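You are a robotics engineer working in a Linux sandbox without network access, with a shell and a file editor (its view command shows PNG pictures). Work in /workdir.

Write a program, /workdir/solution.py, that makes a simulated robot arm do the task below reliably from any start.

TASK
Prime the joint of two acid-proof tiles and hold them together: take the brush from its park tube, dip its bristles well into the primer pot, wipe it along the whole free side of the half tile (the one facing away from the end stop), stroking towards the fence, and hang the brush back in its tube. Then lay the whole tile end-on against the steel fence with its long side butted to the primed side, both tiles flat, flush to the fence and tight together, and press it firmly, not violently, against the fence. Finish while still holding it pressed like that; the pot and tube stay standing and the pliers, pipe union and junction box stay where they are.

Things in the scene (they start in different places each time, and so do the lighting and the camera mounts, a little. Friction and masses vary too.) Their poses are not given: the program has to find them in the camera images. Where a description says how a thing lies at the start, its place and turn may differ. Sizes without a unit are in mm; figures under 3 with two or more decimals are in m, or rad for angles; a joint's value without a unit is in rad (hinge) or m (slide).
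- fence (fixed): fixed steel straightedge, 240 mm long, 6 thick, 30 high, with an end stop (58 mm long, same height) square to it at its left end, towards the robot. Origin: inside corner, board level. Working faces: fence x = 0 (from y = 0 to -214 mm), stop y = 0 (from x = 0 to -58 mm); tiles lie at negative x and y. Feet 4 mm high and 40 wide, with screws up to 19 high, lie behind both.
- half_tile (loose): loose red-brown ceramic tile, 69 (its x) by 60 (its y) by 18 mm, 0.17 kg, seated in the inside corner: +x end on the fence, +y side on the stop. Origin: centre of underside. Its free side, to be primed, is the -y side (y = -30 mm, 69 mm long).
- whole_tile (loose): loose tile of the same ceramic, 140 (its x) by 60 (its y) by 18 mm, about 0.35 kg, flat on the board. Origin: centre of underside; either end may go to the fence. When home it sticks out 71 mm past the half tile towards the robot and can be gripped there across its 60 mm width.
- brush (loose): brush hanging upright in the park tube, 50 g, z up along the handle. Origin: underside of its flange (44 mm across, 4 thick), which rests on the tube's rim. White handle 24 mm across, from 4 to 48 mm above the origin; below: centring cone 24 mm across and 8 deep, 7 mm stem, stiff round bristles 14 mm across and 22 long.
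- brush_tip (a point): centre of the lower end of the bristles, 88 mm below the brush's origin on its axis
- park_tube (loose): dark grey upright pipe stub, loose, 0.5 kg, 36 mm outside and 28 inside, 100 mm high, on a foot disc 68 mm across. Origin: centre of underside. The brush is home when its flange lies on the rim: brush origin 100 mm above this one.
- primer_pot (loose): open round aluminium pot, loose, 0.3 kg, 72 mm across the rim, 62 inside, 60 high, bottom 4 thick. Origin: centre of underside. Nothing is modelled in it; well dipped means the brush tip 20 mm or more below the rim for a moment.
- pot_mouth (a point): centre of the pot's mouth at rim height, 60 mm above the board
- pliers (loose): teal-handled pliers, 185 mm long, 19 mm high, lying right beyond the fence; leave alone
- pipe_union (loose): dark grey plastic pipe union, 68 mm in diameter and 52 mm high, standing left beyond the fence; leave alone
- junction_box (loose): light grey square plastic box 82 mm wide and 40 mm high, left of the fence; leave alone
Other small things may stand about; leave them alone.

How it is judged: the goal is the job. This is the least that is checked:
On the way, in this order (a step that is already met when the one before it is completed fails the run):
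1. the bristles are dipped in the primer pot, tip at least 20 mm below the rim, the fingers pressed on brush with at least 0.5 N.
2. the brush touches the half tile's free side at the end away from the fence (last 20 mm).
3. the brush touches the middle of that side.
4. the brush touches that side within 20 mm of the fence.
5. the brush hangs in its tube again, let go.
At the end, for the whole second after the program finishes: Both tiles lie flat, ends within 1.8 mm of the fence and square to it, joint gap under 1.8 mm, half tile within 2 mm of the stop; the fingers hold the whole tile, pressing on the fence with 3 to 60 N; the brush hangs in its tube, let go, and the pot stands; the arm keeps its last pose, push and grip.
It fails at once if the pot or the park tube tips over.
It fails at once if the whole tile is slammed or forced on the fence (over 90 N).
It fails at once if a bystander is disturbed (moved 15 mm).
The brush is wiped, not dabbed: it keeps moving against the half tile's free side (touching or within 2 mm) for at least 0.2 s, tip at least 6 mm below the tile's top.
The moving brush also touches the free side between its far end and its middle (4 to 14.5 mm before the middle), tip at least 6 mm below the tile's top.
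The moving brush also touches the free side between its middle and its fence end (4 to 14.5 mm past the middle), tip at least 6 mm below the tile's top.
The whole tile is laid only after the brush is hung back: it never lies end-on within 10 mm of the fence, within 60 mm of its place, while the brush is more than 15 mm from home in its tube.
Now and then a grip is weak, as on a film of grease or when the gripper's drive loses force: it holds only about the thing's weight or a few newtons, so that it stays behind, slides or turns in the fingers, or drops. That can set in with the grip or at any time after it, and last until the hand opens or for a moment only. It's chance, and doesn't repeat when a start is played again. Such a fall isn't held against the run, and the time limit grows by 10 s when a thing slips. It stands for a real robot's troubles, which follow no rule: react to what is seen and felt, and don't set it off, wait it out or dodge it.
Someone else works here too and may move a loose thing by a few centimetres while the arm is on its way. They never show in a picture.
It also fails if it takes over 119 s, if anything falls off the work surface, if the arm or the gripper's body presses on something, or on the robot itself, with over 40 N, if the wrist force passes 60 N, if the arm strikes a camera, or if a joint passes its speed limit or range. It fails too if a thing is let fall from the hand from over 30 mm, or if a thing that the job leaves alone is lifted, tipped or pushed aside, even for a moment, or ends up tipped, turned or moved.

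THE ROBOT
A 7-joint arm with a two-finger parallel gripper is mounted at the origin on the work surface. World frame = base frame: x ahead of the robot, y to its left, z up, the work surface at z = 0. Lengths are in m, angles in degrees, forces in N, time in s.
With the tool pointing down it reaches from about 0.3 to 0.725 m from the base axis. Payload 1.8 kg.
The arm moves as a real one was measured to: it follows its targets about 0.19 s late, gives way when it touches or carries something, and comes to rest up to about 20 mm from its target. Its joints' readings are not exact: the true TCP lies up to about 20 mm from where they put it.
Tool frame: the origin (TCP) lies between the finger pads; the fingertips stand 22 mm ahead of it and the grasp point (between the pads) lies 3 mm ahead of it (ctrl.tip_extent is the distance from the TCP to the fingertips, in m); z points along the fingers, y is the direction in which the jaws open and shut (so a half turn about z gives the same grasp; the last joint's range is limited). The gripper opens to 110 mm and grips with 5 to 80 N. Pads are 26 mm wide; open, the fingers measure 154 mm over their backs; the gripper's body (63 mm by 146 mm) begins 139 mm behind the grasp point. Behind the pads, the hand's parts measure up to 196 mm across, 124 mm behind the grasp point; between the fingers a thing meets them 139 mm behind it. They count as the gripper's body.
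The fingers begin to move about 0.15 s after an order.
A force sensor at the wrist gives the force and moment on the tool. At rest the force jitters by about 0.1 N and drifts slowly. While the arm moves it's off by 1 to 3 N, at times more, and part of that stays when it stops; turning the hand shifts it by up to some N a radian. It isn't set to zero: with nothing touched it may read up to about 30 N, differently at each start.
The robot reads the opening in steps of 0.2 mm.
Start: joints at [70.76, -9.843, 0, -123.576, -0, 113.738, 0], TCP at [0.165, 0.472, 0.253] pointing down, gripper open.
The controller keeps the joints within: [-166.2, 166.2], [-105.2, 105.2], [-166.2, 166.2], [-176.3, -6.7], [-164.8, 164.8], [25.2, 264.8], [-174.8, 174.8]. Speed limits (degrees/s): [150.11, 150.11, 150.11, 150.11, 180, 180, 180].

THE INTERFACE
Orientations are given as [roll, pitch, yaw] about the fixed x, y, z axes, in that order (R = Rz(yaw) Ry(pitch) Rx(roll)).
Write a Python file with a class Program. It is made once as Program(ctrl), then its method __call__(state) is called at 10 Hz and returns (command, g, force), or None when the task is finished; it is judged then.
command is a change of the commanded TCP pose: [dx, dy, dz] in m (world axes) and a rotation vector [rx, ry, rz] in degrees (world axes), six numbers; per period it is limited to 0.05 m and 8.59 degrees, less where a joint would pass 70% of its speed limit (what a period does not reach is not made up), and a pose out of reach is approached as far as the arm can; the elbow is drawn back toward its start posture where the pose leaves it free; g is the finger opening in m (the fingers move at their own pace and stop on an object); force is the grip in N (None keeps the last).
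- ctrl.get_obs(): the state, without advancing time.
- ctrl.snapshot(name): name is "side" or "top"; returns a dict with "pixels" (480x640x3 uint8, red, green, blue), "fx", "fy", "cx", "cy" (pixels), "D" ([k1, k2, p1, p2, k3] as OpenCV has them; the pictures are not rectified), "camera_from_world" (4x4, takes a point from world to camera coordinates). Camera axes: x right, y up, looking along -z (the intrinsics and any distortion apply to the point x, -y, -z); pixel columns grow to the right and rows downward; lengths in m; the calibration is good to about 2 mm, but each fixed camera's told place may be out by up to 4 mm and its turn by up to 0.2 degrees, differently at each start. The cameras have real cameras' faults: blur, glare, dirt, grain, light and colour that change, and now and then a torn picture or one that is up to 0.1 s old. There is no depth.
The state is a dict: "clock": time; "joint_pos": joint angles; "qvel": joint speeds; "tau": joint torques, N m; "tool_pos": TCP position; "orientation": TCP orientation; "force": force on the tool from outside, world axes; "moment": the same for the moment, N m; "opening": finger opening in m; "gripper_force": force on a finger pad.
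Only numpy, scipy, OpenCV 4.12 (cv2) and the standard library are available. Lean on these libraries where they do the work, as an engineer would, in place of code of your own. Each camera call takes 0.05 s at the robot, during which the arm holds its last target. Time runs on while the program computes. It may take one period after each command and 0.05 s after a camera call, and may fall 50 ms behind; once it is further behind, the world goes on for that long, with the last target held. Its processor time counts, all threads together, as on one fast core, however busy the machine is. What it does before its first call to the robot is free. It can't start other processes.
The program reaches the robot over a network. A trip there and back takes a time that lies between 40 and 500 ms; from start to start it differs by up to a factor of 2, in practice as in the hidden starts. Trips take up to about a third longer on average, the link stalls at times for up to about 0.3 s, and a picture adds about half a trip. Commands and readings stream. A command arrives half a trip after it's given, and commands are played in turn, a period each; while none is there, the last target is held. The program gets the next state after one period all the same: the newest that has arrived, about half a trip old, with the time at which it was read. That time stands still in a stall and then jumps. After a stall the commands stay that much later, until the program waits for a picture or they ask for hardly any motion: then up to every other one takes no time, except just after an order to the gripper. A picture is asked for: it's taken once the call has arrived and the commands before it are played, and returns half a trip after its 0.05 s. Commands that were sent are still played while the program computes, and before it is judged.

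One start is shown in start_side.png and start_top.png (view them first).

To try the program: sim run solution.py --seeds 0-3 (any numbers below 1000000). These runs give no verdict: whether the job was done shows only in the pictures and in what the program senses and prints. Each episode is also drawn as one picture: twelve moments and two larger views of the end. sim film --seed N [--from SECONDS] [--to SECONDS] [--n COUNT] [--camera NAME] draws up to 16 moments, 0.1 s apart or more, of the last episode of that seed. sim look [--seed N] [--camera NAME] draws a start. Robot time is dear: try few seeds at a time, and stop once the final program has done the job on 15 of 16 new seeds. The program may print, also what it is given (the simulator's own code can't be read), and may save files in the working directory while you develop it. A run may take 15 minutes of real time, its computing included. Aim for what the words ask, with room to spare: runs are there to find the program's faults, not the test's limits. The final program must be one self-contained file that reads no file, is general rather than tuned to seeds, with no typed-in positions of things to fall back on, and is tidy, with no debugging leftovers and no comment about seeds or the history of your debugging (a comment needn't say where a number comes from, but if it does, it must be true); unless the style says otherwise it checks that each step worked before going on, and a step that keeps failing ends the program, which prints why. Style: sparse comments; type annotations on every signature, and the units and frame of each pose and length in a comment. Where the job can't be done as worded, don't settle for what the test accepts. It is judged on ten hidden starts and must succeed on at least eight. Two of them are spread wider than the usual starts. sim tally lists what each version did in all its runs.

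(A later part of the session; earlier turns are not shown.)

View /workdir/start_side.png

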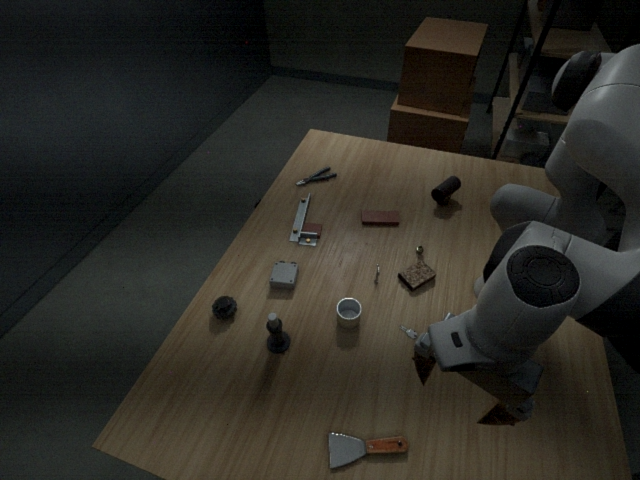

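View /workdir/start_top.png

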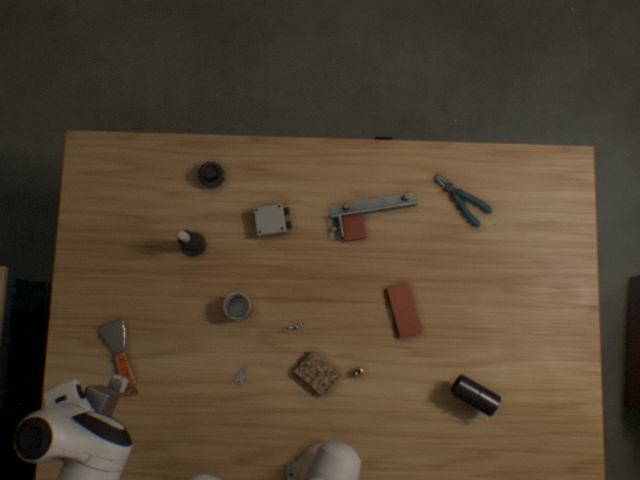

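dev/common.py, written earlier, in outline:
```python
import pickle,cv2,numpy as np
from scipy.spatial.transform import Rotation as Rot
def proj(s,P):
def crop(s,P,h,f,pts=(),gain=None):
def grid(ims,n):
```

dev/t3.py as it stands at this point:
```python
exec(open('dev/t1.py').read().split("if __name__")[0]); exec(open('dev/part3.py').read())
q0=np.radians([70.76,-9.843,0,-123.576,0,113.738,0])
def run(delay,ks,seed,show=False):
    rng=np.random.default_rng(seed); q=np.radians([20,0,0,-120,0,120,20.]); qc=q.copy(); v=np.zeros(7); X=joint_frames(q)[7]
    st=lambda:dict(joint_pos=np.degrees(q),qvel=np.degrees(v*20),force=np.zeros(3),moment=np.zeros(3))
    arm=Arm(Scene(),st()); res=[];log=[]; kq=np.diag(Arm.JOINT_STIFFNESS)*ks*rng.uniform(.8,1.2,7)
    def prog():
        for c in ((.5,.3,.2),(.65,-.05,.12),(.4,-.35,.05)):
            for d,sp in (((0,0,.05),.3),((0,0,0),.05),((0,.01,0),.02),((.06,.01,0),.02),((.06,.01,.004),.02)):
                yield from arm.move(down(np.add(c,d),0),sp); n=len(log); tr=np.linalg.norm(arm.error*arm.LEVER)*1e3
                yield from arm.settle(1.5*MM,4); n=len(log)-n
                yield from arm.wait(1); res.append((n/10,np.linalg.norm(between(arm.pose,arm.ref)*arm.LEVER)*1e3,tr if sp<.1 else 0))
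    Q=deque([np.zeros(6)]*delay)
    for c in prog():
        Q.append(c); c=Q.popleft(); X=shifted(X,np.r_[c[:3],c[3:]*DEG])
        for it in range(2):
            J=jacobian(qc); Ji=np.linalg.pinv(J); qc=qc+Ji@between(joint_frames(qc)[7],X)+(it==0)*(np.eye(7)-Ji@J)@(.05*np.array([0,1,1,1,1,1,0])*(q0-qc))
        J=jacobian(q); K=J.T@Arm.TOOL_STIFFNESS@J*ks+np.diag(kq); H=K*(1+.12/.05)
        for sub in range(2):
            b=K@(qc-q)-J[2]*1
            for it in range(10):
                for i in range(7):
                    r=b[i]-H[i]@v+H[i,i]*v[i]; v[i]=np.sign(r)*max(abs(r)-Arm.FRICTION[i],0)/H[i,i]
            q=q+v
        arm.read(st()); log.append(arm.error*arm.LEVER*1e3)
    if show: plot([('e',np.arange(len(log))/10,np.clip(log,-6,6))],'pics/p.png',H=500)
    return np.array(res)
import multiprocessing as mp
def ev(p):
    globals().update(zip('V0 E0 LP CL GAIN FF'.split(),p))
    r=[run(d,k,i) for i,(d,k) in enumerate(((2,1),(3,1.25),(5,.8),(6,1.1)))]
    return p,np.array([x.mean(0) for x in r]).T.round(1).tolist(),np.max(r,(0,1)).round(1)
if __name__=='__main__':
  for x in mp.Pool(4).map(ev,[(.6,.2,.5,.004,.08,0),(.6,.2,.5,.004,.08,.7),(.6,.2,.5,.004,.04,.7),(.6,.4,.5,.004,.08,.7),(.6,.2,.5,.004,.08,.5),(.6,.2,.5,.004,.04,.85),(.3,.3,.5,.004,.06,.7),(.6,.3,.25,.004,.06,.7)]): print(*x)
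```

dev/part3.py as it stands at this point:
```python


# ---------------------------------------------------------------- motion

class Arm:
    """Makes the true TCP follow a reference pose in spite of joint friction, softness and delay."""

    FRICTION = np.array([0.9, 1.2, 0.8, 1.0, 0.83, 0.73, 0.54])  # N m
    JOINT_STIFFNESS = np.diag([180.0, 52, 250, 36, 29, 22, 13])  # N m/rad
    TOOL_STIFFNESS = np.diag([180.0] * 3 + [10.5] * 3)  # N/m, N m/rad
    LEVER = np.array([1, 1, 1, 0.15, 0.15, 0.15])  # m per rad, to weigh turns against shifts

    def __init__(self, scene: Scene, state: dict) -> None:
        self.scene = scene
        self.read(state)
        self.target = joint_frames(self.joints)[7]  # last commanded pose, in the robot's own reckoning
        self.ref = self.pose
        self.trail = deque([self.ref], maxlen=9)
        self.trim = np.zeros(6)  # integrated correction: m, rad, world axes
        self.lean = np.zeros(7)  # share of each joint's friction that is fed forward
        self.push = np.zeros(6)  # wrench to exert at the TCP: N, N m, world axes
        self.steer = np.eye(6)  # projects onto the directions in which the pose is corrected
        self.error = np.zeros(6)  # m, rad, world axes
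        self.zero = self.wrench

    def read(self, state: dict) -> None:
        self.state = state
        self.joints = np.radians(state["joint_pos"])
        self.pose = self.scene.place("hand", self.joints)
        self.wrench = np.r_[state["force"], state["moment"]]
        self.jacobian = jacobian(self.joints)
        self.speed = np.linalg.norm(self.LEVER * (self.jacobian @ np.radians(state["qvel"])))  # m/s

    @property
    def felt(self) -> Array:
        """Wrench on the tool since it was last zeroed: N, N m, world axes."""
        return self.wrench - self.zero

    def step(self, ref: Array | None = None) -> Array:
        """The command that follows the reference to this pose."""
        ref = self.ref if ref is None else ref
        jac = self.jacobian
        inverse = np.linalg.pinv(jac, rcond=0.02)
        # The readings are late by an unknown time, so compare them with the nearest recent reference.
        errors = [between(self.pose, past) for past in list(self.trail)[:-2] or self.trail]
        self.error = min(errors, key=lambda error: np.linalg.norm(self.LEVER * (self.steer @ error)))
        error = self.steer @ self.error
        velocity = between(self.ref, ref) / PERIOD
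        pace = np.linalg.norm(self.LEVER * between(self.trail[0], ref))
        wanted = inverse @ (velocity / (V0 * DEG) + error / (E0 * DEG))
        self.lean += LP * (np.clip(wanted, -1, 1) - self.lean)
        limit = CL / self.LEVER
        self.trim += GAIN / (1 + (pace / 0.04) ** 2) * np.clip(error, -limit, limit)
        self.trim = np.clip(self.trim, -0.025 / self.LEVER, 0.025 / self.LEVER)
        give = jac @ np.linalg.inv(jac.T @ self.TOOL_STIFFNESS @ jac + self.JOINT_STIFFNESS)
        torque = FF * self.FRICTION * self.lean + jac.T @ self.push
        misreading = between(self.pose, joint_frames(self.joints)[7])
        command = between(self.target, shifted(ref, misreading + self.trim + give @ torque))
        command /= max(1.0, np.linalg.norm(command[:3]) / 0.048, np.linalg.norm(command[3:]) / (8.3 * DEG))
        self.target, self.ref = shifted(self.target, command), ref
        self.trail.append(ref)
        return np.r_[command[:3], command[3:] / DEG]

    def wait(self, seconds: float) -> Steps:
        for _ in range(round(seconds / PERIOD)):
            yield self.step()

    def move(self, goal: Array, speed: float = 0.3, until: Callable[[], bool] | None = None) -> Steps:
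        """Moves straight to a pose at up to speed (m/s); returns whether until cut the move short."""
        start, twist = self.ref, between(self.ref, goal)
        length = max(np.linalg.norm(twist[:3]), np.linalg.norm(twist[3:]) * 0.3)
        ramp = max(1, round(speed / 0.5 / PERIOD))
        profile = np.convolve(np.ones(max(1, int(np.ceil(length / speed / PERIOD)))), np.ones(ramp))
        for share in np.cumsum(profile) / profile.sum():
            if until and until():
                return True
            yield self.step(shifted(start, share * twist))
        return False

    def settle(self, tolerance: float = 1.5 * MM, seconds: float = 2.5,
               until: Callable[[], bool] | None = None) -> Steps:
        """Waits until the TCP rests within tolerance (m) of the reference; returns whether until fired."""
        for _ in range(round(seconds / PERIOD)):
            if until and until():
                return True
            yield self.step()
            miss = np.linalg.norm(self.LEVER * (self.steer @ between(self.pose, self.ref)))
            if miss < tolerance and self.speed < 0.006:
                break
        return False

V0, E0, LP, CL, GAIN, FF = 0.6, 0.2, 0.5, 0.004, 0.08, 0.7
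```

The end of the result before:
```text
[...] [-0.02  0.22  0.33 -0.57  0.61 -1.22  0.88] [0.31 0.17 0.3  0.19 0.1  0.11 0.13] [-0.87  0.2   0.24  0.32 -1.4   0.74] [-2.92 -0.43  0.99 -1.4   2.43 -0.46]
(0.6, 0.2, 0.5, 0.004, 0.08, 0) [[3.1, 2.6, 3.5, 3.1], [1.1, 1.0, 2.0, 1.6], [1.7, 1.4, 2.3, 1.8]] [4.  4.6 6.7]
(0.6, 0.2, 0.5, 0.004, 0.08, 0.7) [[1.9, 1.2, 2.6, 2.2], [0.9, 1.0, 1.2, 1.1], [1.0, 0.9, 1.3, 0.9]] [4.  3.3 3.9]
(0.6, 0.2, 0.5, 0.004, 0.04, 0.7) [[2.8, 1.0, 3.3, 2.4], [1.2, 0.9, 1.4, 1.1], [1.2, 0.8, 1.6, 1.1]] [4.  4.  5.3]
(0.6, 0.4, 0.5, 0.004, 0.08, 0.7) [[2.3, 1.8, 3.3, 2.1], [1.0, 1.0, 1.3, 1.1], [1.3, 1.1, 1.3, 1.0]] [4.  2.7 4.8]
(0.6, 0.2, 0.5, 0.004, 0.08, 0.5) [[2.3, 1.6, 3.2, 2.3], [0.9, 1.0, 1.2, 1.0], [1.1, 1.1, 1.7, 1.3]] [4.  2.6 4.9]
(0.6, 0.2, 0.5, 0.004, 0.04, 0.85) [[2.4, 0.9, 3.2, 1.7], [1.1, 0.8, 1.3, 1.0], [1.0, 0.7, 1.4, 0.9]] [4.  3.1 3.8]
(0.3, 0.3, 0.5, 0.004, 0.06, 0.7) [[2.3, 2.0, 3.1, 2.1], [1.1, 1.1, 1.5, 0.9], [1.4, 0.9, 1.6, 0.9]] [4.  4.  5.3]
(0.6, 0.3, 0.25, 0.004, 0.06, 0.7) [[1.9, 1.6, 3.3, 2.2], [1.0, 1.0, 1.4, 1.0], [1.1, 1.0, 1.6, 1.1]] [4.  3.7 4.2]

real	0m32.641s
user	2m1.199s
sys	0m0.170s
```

```bash
cd /workdir; python3 - <<'E'
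s=open('dev/part3.py').read()
s=s.replace("\nV0, E0, LP, CL, GAIN, FF = 0.6, 0.2, 0.5, 0.004, 0.08, 0.7\n","")
for a,b in (("V0 *","0.6 *"),("E0 *","0.2 *"),("LP *","0.4 *"),("CL /","0.004 /"),("GAIN /","0.09 /"),("FF *","0.7 *")): s=s.replace(a,b)
open('dev/part3.py','w').write(s)
E
cat > dev/part4.py <<'E'


# ---------------------------------------------------------------- the job

TIP = np.array([0, 0, -0.088])  # m, brush frame
CARRY = 0.125  # m, height of the brush tip above the board while travelling
TILE_GRIP = 0.027  # m from the whole tile's centre towards the robot
TILE_WEIGHT = 3.4  # N
UP = np.array([0.0, 0, 1])


class Slipped(Trouble):
    """The held thing moved in the fingers or left them."""


def yaw_of(frame: Array) -> float:
    return float(np.arctan2(frame[1, 0], frame[0, 0]))


def wrench_at(force: Array, lever: Array) -> Array:
    """Wrench at the TCP of a force (N) that acts at lever (m) from it; world axes."""
    return np.r_[force, np.cross(lever, force)]


class Program:
    def __init__(self, ctrl: Any) -> None:
        self.ctrl = ctrl
        self.scene = Scene()
        self.arm: Arm | None = None
        self.opening, self.squeeze = 0.07, 60.0  # m, N
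        self.steps = self.job()

    def __call__(self, state: dict) -> tuple[Array, float, float] | None:
        if self.arm is None:
            self.arm = Arm(self.scene, state)
        self.arm.read(state)
        try:
            return next(self.steps), self.opening, self.squeeze
        except StopIteration:
            return None
        except Trouble as trouble:
            self.say(f"giving up: {trouble}")
            return None

    def say(self, text: str) -> None:
        print(f"{self.arm.state['clock']:5.1f} s  {text}")

    def job(self) -> Steps:
        yield from self.survey()
        yield from self.calibrate()
        yield from self.take_brush()
        yield from self.dip()
        yield from self.wipe()
        yield from self.hang()
        yield from self.take_tile()
        yield from self.lay_tile()

    # ---- looking

    def shoot(self, camera: str = "side") -> Shot:
        data = self.ctrl.snapshot(camera)
        self.arm.read(self.ctrl.get_obs())
        self.arm.trail.extend([self.arm.ref] * 3)
        return Shot(camera, data, self.arm.state)

    def see_hand(self, shot: Shot, radius: float = 5) -> float:
        return self.scene.observe(shot, "hand", hand_parts(round(shot.opening / MM)), radius, least=0.35)

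    def look(self) -> Shot:
        """A side picture, with the hand's place brought up to date."""
        for _ in range(3):
            shot = self.shoot()
            self.scene.reset("slack")
            if self.see_hand(shot):
                break
        self.arm.read(self.arm.state)
        return shot

    def relocate(self, shot: Shot, name: str, parts: list[Solid]) -> float:
        """Finds a loose thing again; returns how far (m) it was from where it was thought to be."""
        scene = self.scene
        before = scene.get(name)
        trials = [(0, 0, turn * DEG) for turn in range(-20, 21, 4)] if name == "tile" else (0,)
        for attempt in range(3):
            scene.reset(name)
            score = scene.observe(shot, name, parts, 26, trials, least=0.4)
            if score:
                moved = np.linalg.norm(scene.get(name)[:2] - before[:2])
                if DEBUG: self.say(f"  {name} {score:.2f} {(scene.get(name) - before) * 1e3}")
                if moved > 8 * MM:
                    self.say(f"the {name} has moved by {moved / MM:.0f} mm")
                return moved
            shot = self.shoot()
        raise Trouble(f"lost sight of the {name}")

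    def survey(self) -> Steps:
        for attempt in range(4):
            top, side = self.shoot("top"), self.shoot()
            try:
                for name, parts in (("fence", FENCE), ("tile", TILE), ("tube", PARKED), ("pot", POT)):
                    self.scene.find(top, side, name, parts)
                if not self.see_hand(side, 20):
                    raise Trouble("the hand does not show in the side picture")
                break
            except Trouble:
                if attempt == 3:
                    raise
                self.scene = self.arm.scene = Scene()
                yield from self.arm.wait(0.3)
        self.arm.read(self.arm.state)
        self.arm.rest()
        self.yaw = self.scene.get("fence")[2]

    def calibrate(self) -> Steps:
        """Shows the fingers to both cameras."""
        tilted = pose((0.53, 0.17, 0.23), (0, -32 * DEG, 0)) @ down((0, 0, 0), 0)  # m, world
        yield from self.arm.move(tilted, 0.4)
        yield from self.arm.settle(0.02)
        for _ in range(3):
            self.scene.reset("slack")
            scores = [self.see_hand(self.shoot(camera), 9) for camera in ("side", "top")]
            if DEBUG: self.say(f"calib {scores} {np.degrees(self.scene.get('joints'))}")
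            if all(scores):
                return
        raise Trouble("the hand does not show in both pictures")

    # ---- handling

    def held(self) -> Array:
        return self.scene.place("held", self.arm.joints)

    def hand_for(self, goal: Array) -> Array:
        """The tool pose that puts the held thing at this pose."""
        return goal @ np.linalg.inv(self.held()) @ self.scene.place("hand", self.arm.joints)

    def tip_at(self, xy: Array, height: float) -> Array:
        """The tool pose that holds the brush upright with its tip here (m, world)."""
        return self.hand_for(pose(np.r_[xy[:2], height] - TIP, (0, 0, self.yaw)))

    def rise(self, height: float, speed: float = 0.2) -> Steps:
        """Moves straight up to a TCP height (m, world)."""
        yield from self.arm.move(pose((0, 0, max(0.0, height - self.arm.ref[2, 3]))) @ self.arm.ref, speed)

    def fingers(self, opening: float) -> Steps:
        """Moves the fingers gently to an opening (m) and waits until they rest."""
        start = self.arm.state["opening"]
        for self.opening in np.linspace(start, opening, 2 + int(abs(opening - start) / 0.012))[1:]:
            yield self.arm.step()
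        readings = []
        while len(readings) < 15 and (len(readings) < 3 or np.ptp(readings[-3:]) > 0.5 * MM
                                      or abs(readings[-1] - start) < MM):
            yield self.arm.step()
            readings.append(self.arm.state["opening"])

    def grasp(self, thing: Array, width: float) -> Steps:
        """Closes the fingers on a thing of this width (m) that stands at this pose."""
        yield from self.fingers(width - 0.006)
        self.opening = 0.0
        yield from self.arm.wait(0.2)
        if abs(self.arm.state["opening"] - width) > 4 * MM:
            raise Trouble(f"the fingers closed to {self.arm.state['opening'] / MM:.0f} mm")
        local = np.linalg.inv(self.arm.pose) @ thing
        pitch = np.arctan2(-local[0, 2], -local[2, 2])
        self.scene.grip = pose(local[:3, 3] * (1, 0, 1), (0, pitch, 0)) @ down((0, 0, 0), 0)
        self.scene.reset("held", 0)

    def see_held(self, shot: Shot, parts: list[Solid]) -> None:
        """Measures how the held thing sits in the fingers."""
        scene = self.scene
        before = scene.get("held")
        scene.reset("held")
        score = scene.observe(shot, "held", parts, 4, [(0, 0, 0, 0, turn * DEG, 0) for turn in (0, -4, 4)])
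        if DEBUG: self.say(f"  held {score:.2f} {scene.get('held') * 1e3}")

    def touch(self, direction: Array, distance: float, force: float, speed: float = 0.015) -> Steps:
        """Moves up to distance (m) along a world direction; returns whether force (N) opposed it."""
        arm = self.arm
        arm.zero = arm.wrench

        def opposed() -> bool:
            return -arm.felt[:3] @ direction > force

        if (yield from arm.move(pose(direction * distance) @ arm.ref, speed, opposed)):
            return True
        return (yield from arm.settle(MM, 1.0, opposed))

    def approach(self, name: str, parts: list[Solid], goal: Callable[[], Array], tolerance: float) -> Steps:
        """Goes to a tool pose that depends on a loose thing, following the thing if it is moved."""
        for _ in range(4):
            yield from self.arm.move(goal())
            yield from self.arm.settle(0.008)
            shot = self.look()
            if self.relocate(shot, name, parts) < tolerance:
                return shot
        raise Trouble(f"the {name} does not keep still")

    # ---- priming

    def take_brush(self) -> Steps:
        arm, scene = self.arm, self.scene
        self.opening = 0.07
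        yield from self.approach("tube", PARKED, lambda: down((*scene.get("tube"), 0.2), self.yaw), 0.01)
        for _ in range(3):
            yield from arm.move(down((*scene.get("tube"), 0.13), self.yaw), 0.1)
            yield from arm.settle()
            if self.relocate(self.look(), "tube", PARKED) < 2.5 * MM:
                break
        yield from self.grasp(pose((*scene.get("tube"), 0.1)), 0.024)
        yield from self.rise(CARRY + 0.118, 0.12)
        self.say("brush taken")

    def dip(self) -> Steps:
        arm, scene = self.arm, self.scene
        shot = yield from self.approach("pot", POT, lambda: self.tip_at(scene.get("pot"), CARRY), 0.015)
        self.see_held(shot, BRUSH)
        yield from arm.move(self.tip_at(scene.get("pot"), 0.018), 0.12)
        yield from arm.wait(0.5)
        hit = yield from self.touch(-UP, 0.022, 2.0)
        if DEBUG: self.say(f"pot bottom {hit} {apply(self.held(), TIP)[2] * 1e3 - 4:.1f}")
        arm.rest()
        yield from arm.move(self.tip_at(scene.get("pot"), CARRY), 0.15)
        self.say("brush dipped")

    def wipe(self) -> Steps:
        arm, scene = self.arm, self.scene

        def beside(x: float, y: float, height: float) -> Array:  # m, fence frame
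            return self.tip_at(apply(scene.place("fence"), (x, y, 0)), height)

        yield from arm.move(beside(-0.064, -0.078, CARRY))
        yield from arm.move(beside(-0.064, -0.078, 0.04), 0.2)
        yield from arm.settle(0.008)
        shot = self.look()
        self.see_held(shot, BRUSH)
        scene.observe(shot, "fence", FENCE, 2)
        yield from arm.move(beside(-0.064, -0.078, 0.006), 0.05)
        yield from arm.settle()
        fence = scene.place("fence")
        along, across = fence[:3, 0], fence[:3, 1]
        hit = yield from self.touch(across, 0.02, 1.5, 0.012)
        tip = lambda: apply(np.linalg.inv(fence) @ self.held(), TIP)
        if DEBUG: self.say(f"side {hit} {tip() * 1e3}")
        arm.ref = beside(-0.064, tip()[1], 0.006)
        arm.yield_along([across], wrench_at(2.5 * across, apply(self.held(), TIP) - arm.pose[:3, 3]))
        yield from arm.wait(0.5)
        for k in range(36):
            short = 2.5 + arm.felt[:3] @ across
            yield arm.step(pose(along * 0.002 * (k < 28) + across * np.clip(short * 0.2 * MM, -MM, MM)) @ arm.ref)
            if DEBUG and k % 3 == 2: self.say(f"  {tip() * 1e3} {arm.felt[:3] @ fence[:3, :3]}")
        arm.rest()
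        yield from arm.move(beside(-0.016, -0.08, 0.012), 0.05)
        yield from arm.move(beside(-0.03, -0.08, CARRY), 0.2)
        self.say("side wiped")

    def hang(self) -> Steps:
        arm, scene = self.arm, self.scene
        shot = yield from self.approach("tube", TUBE, lambda: self.tip_at(scene.get("tube"), CARRY), 0.01)
        self.see_held(shot, BRUSH)
        yield from arm.move(self.tip_at(scene.get("tube"), 0.112), 0.05)
        yield from arm.settle()
        yield from arm.move(self.tip_at(scene.get("tube"), 0.022), 0.06)
        yield from arm.wait(0.3)
        hit = yield from self.touch(-UP, 0.018, 2.0)
        if DEBUG: self.say(f"rim {hit} {(self.held()[:3, 3] - (*scene.get('tube'), 0.1)) * 1e3}")
        arm.rest()
        yield from self.fingers(0.07)
        yield from self.rise(0.2)
        yield from arm.settle(0.008)
        self.relocate(self.look(), "tube", PARKED)
        self.say("brush hung back")

    # ---- laying

    def take_tile(self) -> Steps:
        arm, scene = self.arm, self.scene
        self.opening = 0.095

        def over(height: float) -> Array:  # m, TCP above the board
            return scene.place("tile") @ down((-TILE_GRIP, 0, height), 0)

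        yield from arm.move(over(0.2), 0.4)
        yield from self.approach("tile", TILE, lambda: over(0.075), 0.01)
        for _ in range(3):
            yield from arm.move(over(0.03), 0.08)
            yield from arm.settle(0.002)
            if self.relocate(self.look(), "tile", TILE) < 5 * MM:
                break
        hit = yield from self.touch(-UP, 0.016, 2.0)
        if DEBUG: self.say(f"board {hit} {arm.pose[2, 3] * 1e3 - 22:.1f}")
        arm.rest()
        yield from arm.move(pose((0, 0, 0.004)) @ arm.ref, 0.02)
        yield from arm.settle()
        arm.zero = arm.wrench
        yield from self.grasp(scene.place("tile"), 0.06)
        arm.push = wrench_at(TILE_WEIGHT * UP, self.held()[:3, 3] - arm.pose[:3, 3])
        yield from self.rise(arm.ref[2, 3] + 0.04, 0.08)
        self.say("tile taken")

    def lay_tile(self) -> Steps:
        arm, scene = self.arm, self.scene

        def home(x: float, y: float, z: float) -> Array:  # m from the tile's place, fence frame
            return self.hand_for(scene.place("fence") @ pose((x - 0.07, y - 0.09, z)))

        yield from arm.move(home(-0.02, -0.015, 0.04), 0.2)
        yield from arm.settle(0.008)
        shot = self.look()
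        self.see_held(shot, TILE)
        if DEBUG: self.say(f"weight {arm.felt}")
        yield from arm.move(home(-0.012, -0.008, 0.003), 0.05)
        yield from arm.settle()
        fence = scene.place("fence")
        along, across = fence[:3, 0], fence[:3, 1]
        off = lambda: between(pose((-0.07, -0.09, 0)), np.linalg.inv(fence) @ self.held()) * np.r_[[1e3] * 3, [57.3] * 3]
        for want, axes, ticks in (((0, 0, -2), [2], 15), ((0, 6, -2), [1, 2], 25), ((14, 6, -2), [0, 1, 2], 40)):
            for k in range(ticks):
                force = fence[:3, :3] @ want
                lever = apply(fence, (-0.06, -0.09, 0.008)) - arm.pose[:3, 3]
                exerted = -arm.felt[:3]
                arm.yield_along(fence[:3, axes].T, arm.push + 0.2 * (wrench_at(force, lever) - arm.push))
                short = (np.eye(3) - arm.steer[:3, :3]) @ (force - exerted)
                yield arm.step(pose(np.clip(short * 0.2 * MM, -MM, MM) * (k > 6)) @ arm.ref)
                if DEBUG and k % 5 == 4: self.say(f"  {off()} {arm.felt[:3] @ fence[:3, :3]} {arm.felt[3:] @ fence[:3, :3]}")
        self.see_held(self.look(), TILE)
        self.shoot("top")
        self.say(f"done {off()}")
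E
python3 - <<'E'
s=open('/workdir/dev/part3.py').read()
s=s.replace('''    def step(self''','''    def rest(self) -> None:
        """Takes the present pose as the reference and stops pushing."""
        self.ref = self.pose
        self.trail.extend([self.ref] * self.trail.maxlen)
        self.push, self.steer = np.zeros(6), np.eye(6)

    def yield_along(self, directions: Any, push: Array) -> None:
        """Exerts a wrench and leaves the position along these world directions to the contact."""
        self.push, self.steer = push, np.eye(6)
        self.steer[:3, :3] -= np.transpose(directions) @ np.asarray(directions)

    def step(self''')
open('/workdir/dev/part3.py','w').write(s)
E
cat > dev/logger.py <<'E'

import pickle, os, time, traceback
DEBUG = True
np.set_printoptions(precision=2, suppress=True, linewidth=170)
_P = Program
class Program(_P):
    def __init__(s, ctrl):
        super().__init__(ctrl); s.log=[]; s.pics=[]; s.notes=[]
    def shoot(s, camera="side"):
        shot=super().shoot(camera); s.pics.append((camera,shot.data,s.arm.state,s.scene.mean.copy(),s.scene.cov.copy(),s.scene.grip.copy())); return shot
    def __call__(s, st):
        try: r=super().__call__(st)
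        except Exception: print(traceback.format_exc()); r=None
        a=s.arm; s.log.append(dict(st=st,ref=a.ref,pose=a.pose,trim=a.trim.copy(),zero=a.zero,g=s.opening,push=a.push.copy(),err=a.error,mean=s.scene.mean.copy(),grip=s.scene.grip))
        if r is None or st['clock']>128:
            f='/workdir/data/r_%d.pkl'%os.getpid(); pickle.dump((s.log,s.pics),open(f,'wb')); print(f); return None
        return r
E
cat > dev/build.sh <<'E'
cd /workdir; cat dev/part[1-4].py dev/logger.py > dev/dbg.py
E
sed -i "/if DEBUG: print/d" dev/part2.py; sh dev/build.sh; sim run dev/dbg.py --seeds 0-1
```

```text
seed 0: ran (75.43 s, 0.88 s of it while the program computed)
  peaks (forces smoothed over 0.04 s; joint_speed as a share of its limit): {'wrist_N': 16.6, 'joint_speed': 0.42}
  printed:
      5.3 s  calib [0.6264673471450806, 0.5587118864059448] [ 0.21  0.3   0.08 -0.34  0.62 -1.57  0.73]
      7.8 s    tube 0.75 [ 0.3  -0.16]
     11.5 s    tube 0.73 [0.12 0.1 ]
     13.9 s  brush taken
     16.2 s    pot 0.72 [-1.28 -1.34]
     16.2 s    held 0.66 [ 0.83  0.   -0.65 -0.07  0.8  -0.  ]
     19.3 s  pot bottom True -0.3
     20.4 s  brush dipped
     24.4 s    held 0.59 [ 0.81  0.   -1.06 -0.1   7.6  -0.  ]
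     28.2 s  side True [-64.18 -66.76   7.44]
     29.0 s    [-63.98 -66.74   7.32] [ 0.09 -1.26  0.63]
     29.3 s    [-62.82 -66.74   6.95] [-0.72 -1.63  0.3 ]
     29.6 s    [-55.98 -66.69   5.98] [-1.02 -1.19 -0.62]
     29.9 s    [-50.51 -66.65   5.47] [-0.58 -1.43 -0.19]
     30.1 s    [-46.54 -66.53   5.32] [-0.82 -2.5   0.29]
     30.5 s    [-40.09 -66.44   5.21] [-0.63 -2.7  -0.28]
     30.8 s    [-34.19 -66.47   5.24] [-0.84 -2.37  0.24]
     31.1 s    [-27.91 -66.5    5.37] [-0.69 -2.55 -0.23]
     31.4 s    [-21.84 -66.49   5.52] [-0.51 -2.26  0.13]
     31.7 s    [-15.66 -66.5    5.68] [-0.73 -1.87 -0.22]
     32.0 s    [ -9.85 -66.49   5.76] [-0.63 -2.03  0.28]
     32.3 s    [ -8.95 -66.48   5.68] [-0.17 -2.48 -0.16]
     33.6 s  side wiped
     38.2 s    tube 0.72 [0.03 0.01]
     38.2 s    held 0.63 [ 1.34  0.   -0.78 -0.23 -6.35 -0.01]
     44.1 s  rim True [1.12 0.3  0.12]
     47.0 s    tube 0.76 [0.69 0.63]
     47.0 s  brush hung back
     51.5 s    tile 0.67 [ 0.08 -0.34 -2.41]
     53.9 s    tile 0.65 [ 0.36  0.32 -2.22]
     55.1 s  board True 0.0
     59.5 s  tile taken
     62.2 s    held 0.58 [ 1.42 -0.    0.02 -0.01  2.84  0.01]
     62.2 s  weight [ 0.38  0.74 -3.67  0.03  0.07 -0.03]
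     65.8 s    [-12.89  -8.41   1.87   0.07   0.12  -0.17] [ 0.29  0.17 -3.28] [-0.    0.07 -0.03]
     66.2 s    [-13.82  -8.38  -0.04  -0.01   0.29  -0.13] [ 0.51 -0.27 -1.02] [-0.03 -0.17 -0.06]
     66.7 s    [-13.86  -8.4   -0.27  -0.07   0.3   -0.1 ] [-1.39  0.06  4.26] [ 0.13  0.44 -0.06]
     67.2 s    [-13.83  -8.35  -0.27  -0.05   0.3   -0.12] [-1.63 -0.86  4.55] [-0.15  0.6  -0.02]
     67.8 s    [-11.71  -5.14  -0.12   0.02  -0.04   0.34] [-0.56 -1.94  3.58] [-0.69  0.28 -0.09]
     68.2 s    [-10.98  -0.31  -0.07   0.    -0.16   0.74] [-0.93 -2.9   3.6 ] [-1.01  0.3  -0.38]
     68.7 s    [-10.96  -0.22  -0.05  -0.15  -0.16   0.68] [-1.59 -4.69  5.23] [-1.54  0.63 -0.26]
     69.2 s    [-10.95   0.3   -0.     0.01  -0.17   0.2 ] [-1.57 -5.32  1.73] [-1.84  0.5  -0.17]
     69.8 s    [-10.8    0.34   0.11   0.02  -0.18   0.14] [-2.46 -5.34 -0.33] [-1.86  0.92 -0.19]
     70.2 s    [-0.24  0.32  4.58 -0.08 -1.    0.14] [-1.36 -5.83 -3.29] [-1.94  0.79 -0.2 ]
     70.8 s    [ 1.64  0.32  4.14 -0.08 -1.06  0.13] [-8.27 -5.4  -0.11] [-1.92  2.87 -0.12]
     71.2 s    [ 1.8   0.3   0.66 -0.08 -0.34  0.12] [-11.51  -5.5    2.  ] [-1.88  3.9  -0.02]
     71.7 s    [ 1.74  0.24  0.19 -0.08  0.45  0.1 ] [-13.16  -5.58   2.25] [-1.84  4.3   0.06]
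     72.2 s    [ 1.76  0.23  0.13 -0.08  0.57  0.1 ] [-13.98  -5.38   3.07] [-1.8   4.56  0.08]
     72.8 s    [ 1.75  0.25  0.13 -0.08  0.57  0.1 ] [-13.86  -5.82   3.05] [-1.88  4.56  0.05]
     73.2 s    [ 1.76  0.26  0.13 -0.08  0.57  0.1 ] [-14.04  -5.92   3.08] [-1.93  4.61  0.09]
     73.7 s    held 0.40 [ 1.27 -0.    0.79 -0.03  4.01 -0.  ]
     74.0 s  done [ 1.38  0.11 -0.95 -0.09  0.5   0.1 ]
    /workdir/data/r_15319.pkl
seed 1: ran (75.0 s, 0.96 s of it while the program computed)
  peaks (forces smoothed over 0.04 s; joint_speed as a share of its limit): {'wrist_N': 15.35, 'joint_speed': 0.41}
  printed:
      5.6 s  calib [0.669126570224762, 0.6831734776496887] [ 0.09  0.29  0.22 -0.52  0.79 -1.35  0.61]
      8.7 s    tube 0.71 [ 0.22 -0.43]
     11.4 s    tube 0.69 [0.37 0.31]
     13.8 s  brush taken
     16.0 s    pot 0.62 [-1.87  0.95]
     16.0 s    held 0.62 [-0.58 -0.    0.65  0.09 12.35  0.  ]
     19.1 s  pot bottom True -0.9
     20.2 s  brush dipped
     24.5 s    held 0.65 [-0.34  0.   -0.22  0.08  4.23  0.01]
     29.7 s  side True [-60.24 -67.55   5.17]
     30.5 s    [-60.32 -67.7    5.21] [ 0.52 -0.77 -0.32]
     30.8 s    [-60.27 -67.55   5.21] [ 0.25 -1.47  0.02]
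     31.1 s    [-59.7  -67.27   5.35] [-0.44 -2.26 -0.59]
     31.4 s    [-54.75 -67.24   5.74] [-0.58 -2.68  0.27]
     31.7 s    [-48.53 -67.25   5.77] [-0.9  -1.99 -0.48]
     32.0 s    [-42.39 -67.26   5.79] [-0.73 -2.07 -0.17]
     32.3 s    [-36.38 -67.21   5.82] [-0.71 -2.28  0.07]
     32.6 s    [-30.39 -67.13   5.85] [-0.86 -2.84 -0.17]
     32.9 s    [-24.22 -67.07   5.88] [-0.44 -2.91  0.31]
     33.2 s    [-18.52 -67.09   5.91] [-0.73 -2.88  0.11]
     33.5 s    [-13.11 -67.14   5.78] [-0.65 -2.33 -0.08]
     33.8 s    [-13.1  -67.14   5.78] [-0.69 -2.24 -0.32]
     35.0 s  side wiped
     37.8 s    tube 0.71 [-0.52  0.38]
     37.8 s    held 0.58 [-0.03 -0.    0.46  0.15  2.19  0.01]
     42.8 s  rim True [ 0.43 -0.33 -1.37]
     46.9 s    tube 0.71 [ 0.58 -0.59]
     46.9 s  brush hung back
     51.2 s    tile 0.71 [-0.45 -0.71 -1.34]
     53.8 s    tile 0.65 [0.   0.72 2.72]
     55.1 s  board True -1.0
     59.6 s  tile taken
     62.0 s    held 0.72 [ 1.99 -0.    2.97  0.1   8.1  -0.03]
     62.0 s  weight [-0.42 -0.71 -3.83 -0.08  0.11 -0.02]
     65.2 s    [-12.45  -7.75   2.91   0.12   0.02  -0.3 ] [-0.3  -0.08 -3.54] [-0.03  0.08 -0.01]
     65.7 s    [-14.34  -6.05  -1.85   0.12   0.46  -0.14] [-0.47 -0.05 -1.34] [ 0.01 -0.13 -0.02]
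     66.2 s    [-14.41  -6.14  -2.98   0.13   0.47  -0.15] [-2.9   0.79  3.  ] [0.47 0.4  0.07]
     66.7 s    [-14.39  -6.04  -3.02   0.14   0.47  -0.13] [-3.7  -0.05  4.6 ] [0.12 0.7  0.02]
     67.2 s    [-14.31  -5.8   -3.1    0.09   0.48  -0.08] [-4.61 -2.53  6.63] [-0.58  1.02 -0.05]
     67.7 s    [-9.52 -0.87 -2.73 -0.1   0.03  0.44] [-2.37 -3.09  3.46] [-0.76  0.39 -0.06]
     68.2 s    [-9.2  -0.19 -2.72  0.04 -0.11  0.18] [-1.57 -3.9   2.14] [-1.24  0.37 -0.06]
     68.7 s    [-9.22 -0.19 -2.59 -0.19 -0.15  0.29] [-0.93 -5.    1.44] [-1.46  0.16 -0.27]
     69.2 s    [-9.04 -0.16 -2.48 -0.21 -0.2   0.26] [-2.65 -5.87  0.49] [-1.8   0.73 -0.18]
     69.7 s    [-1.56 -0.18  1.18 -0.28 -1.09  0.11] [-2.89 -5.94 -4.16] [-1.98  0.97 -0.2 ]
     70.2 s    [ 2.08 -0.23  1.66 -0.51 -1.28  0.3 ] [-9.6  -6.26 -0.4 ] [-1.92  3.03 -0.25]
     70.7 s    [ 2.13 -0.26  0.29 -0.4  -0.63  0.35] [-12.08  -5.54   0.99] [-1.78  3.73 -0.16]
     71.2 s    [ 2.1  -0.28 -2.32 -0.12  0.09  0.33] [-12.67  -5.41   1.13] [-1.57  3.96  0.01]
     71.7 s    [ 2.1  -0.25 -2.5  -0.04  0.29  0.31] [-13.8   -5.28   2.1 ] [-1.61  4.3   0.08]
     72.2 s    [ 2.11 -0.22 -2.5  -0.03  0.29  0.3 ] [-13.97  -5.64   2.34] [-1.73  4.37  0.11]
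     72.7 s    [ 2.13 -0.2  -2.5  -0.03  0.29  0.29] [-14.07  -5.87   1.87] [-1.84  4.41  0.13]
     73.1 s    held 0.58 [ 1.16 -0.    2.23  0.14 16.14 -0.08]
     73.6 s  done [ 1.19 -0.36 -1.47  0.   -0.18  0.29]
    /workdir/data/r_15321.pkl
seed 0 drawn, picture: /workdir/pics/film_20_0.png
seed 1 drawn, picture: /workdir/pics/film_20_1.png
2 run
```

View /workdir/pics/film_20_0.png

```bash
cd /workdir; cat > dev/pl.py <<'E'
from common import *
import sys
log,pics=pickle.load(open(f'data/r_{sys.argv[1]}.pkl','rb')); a,b=(float(x) for x in sys.argv[2:4]) if len(sys.argv)>2 else (0,200)
log=[l for l in log if a<=l['st']['clock']<=b]; t=[l['st']['clock'] for l in log]; G=lambda k:np.array([l[k] for l in log]); S=lambda k:np.array([l['st'][k] for l in log])
W=np.r_[[1e3]*3,[150]*3]
plot([('pos-ref',t,((G('pose')-G('ref'))[:,:3,3]*1e3).clip(-12,12)),('err',t,(G('err')*W).clip(-8,8)),('trim',t,G('trim')*W),('z',t,np.c_[G('pose')[:,2,3],G('ref')[:,2,3]]*1e3),('F',t,S('force')-G('zero')[:,:3]),('M',t,(S('moment')-G('zero')[:,3:])*10),('grip',t,np.c_[S('opening')*1e3,S('gripper_force'),G('g')*1e3])],'pics/p.png',W=1900,H=190)
E
python3 dev/pl.py 15321
```

View /workdir/pics/p.png

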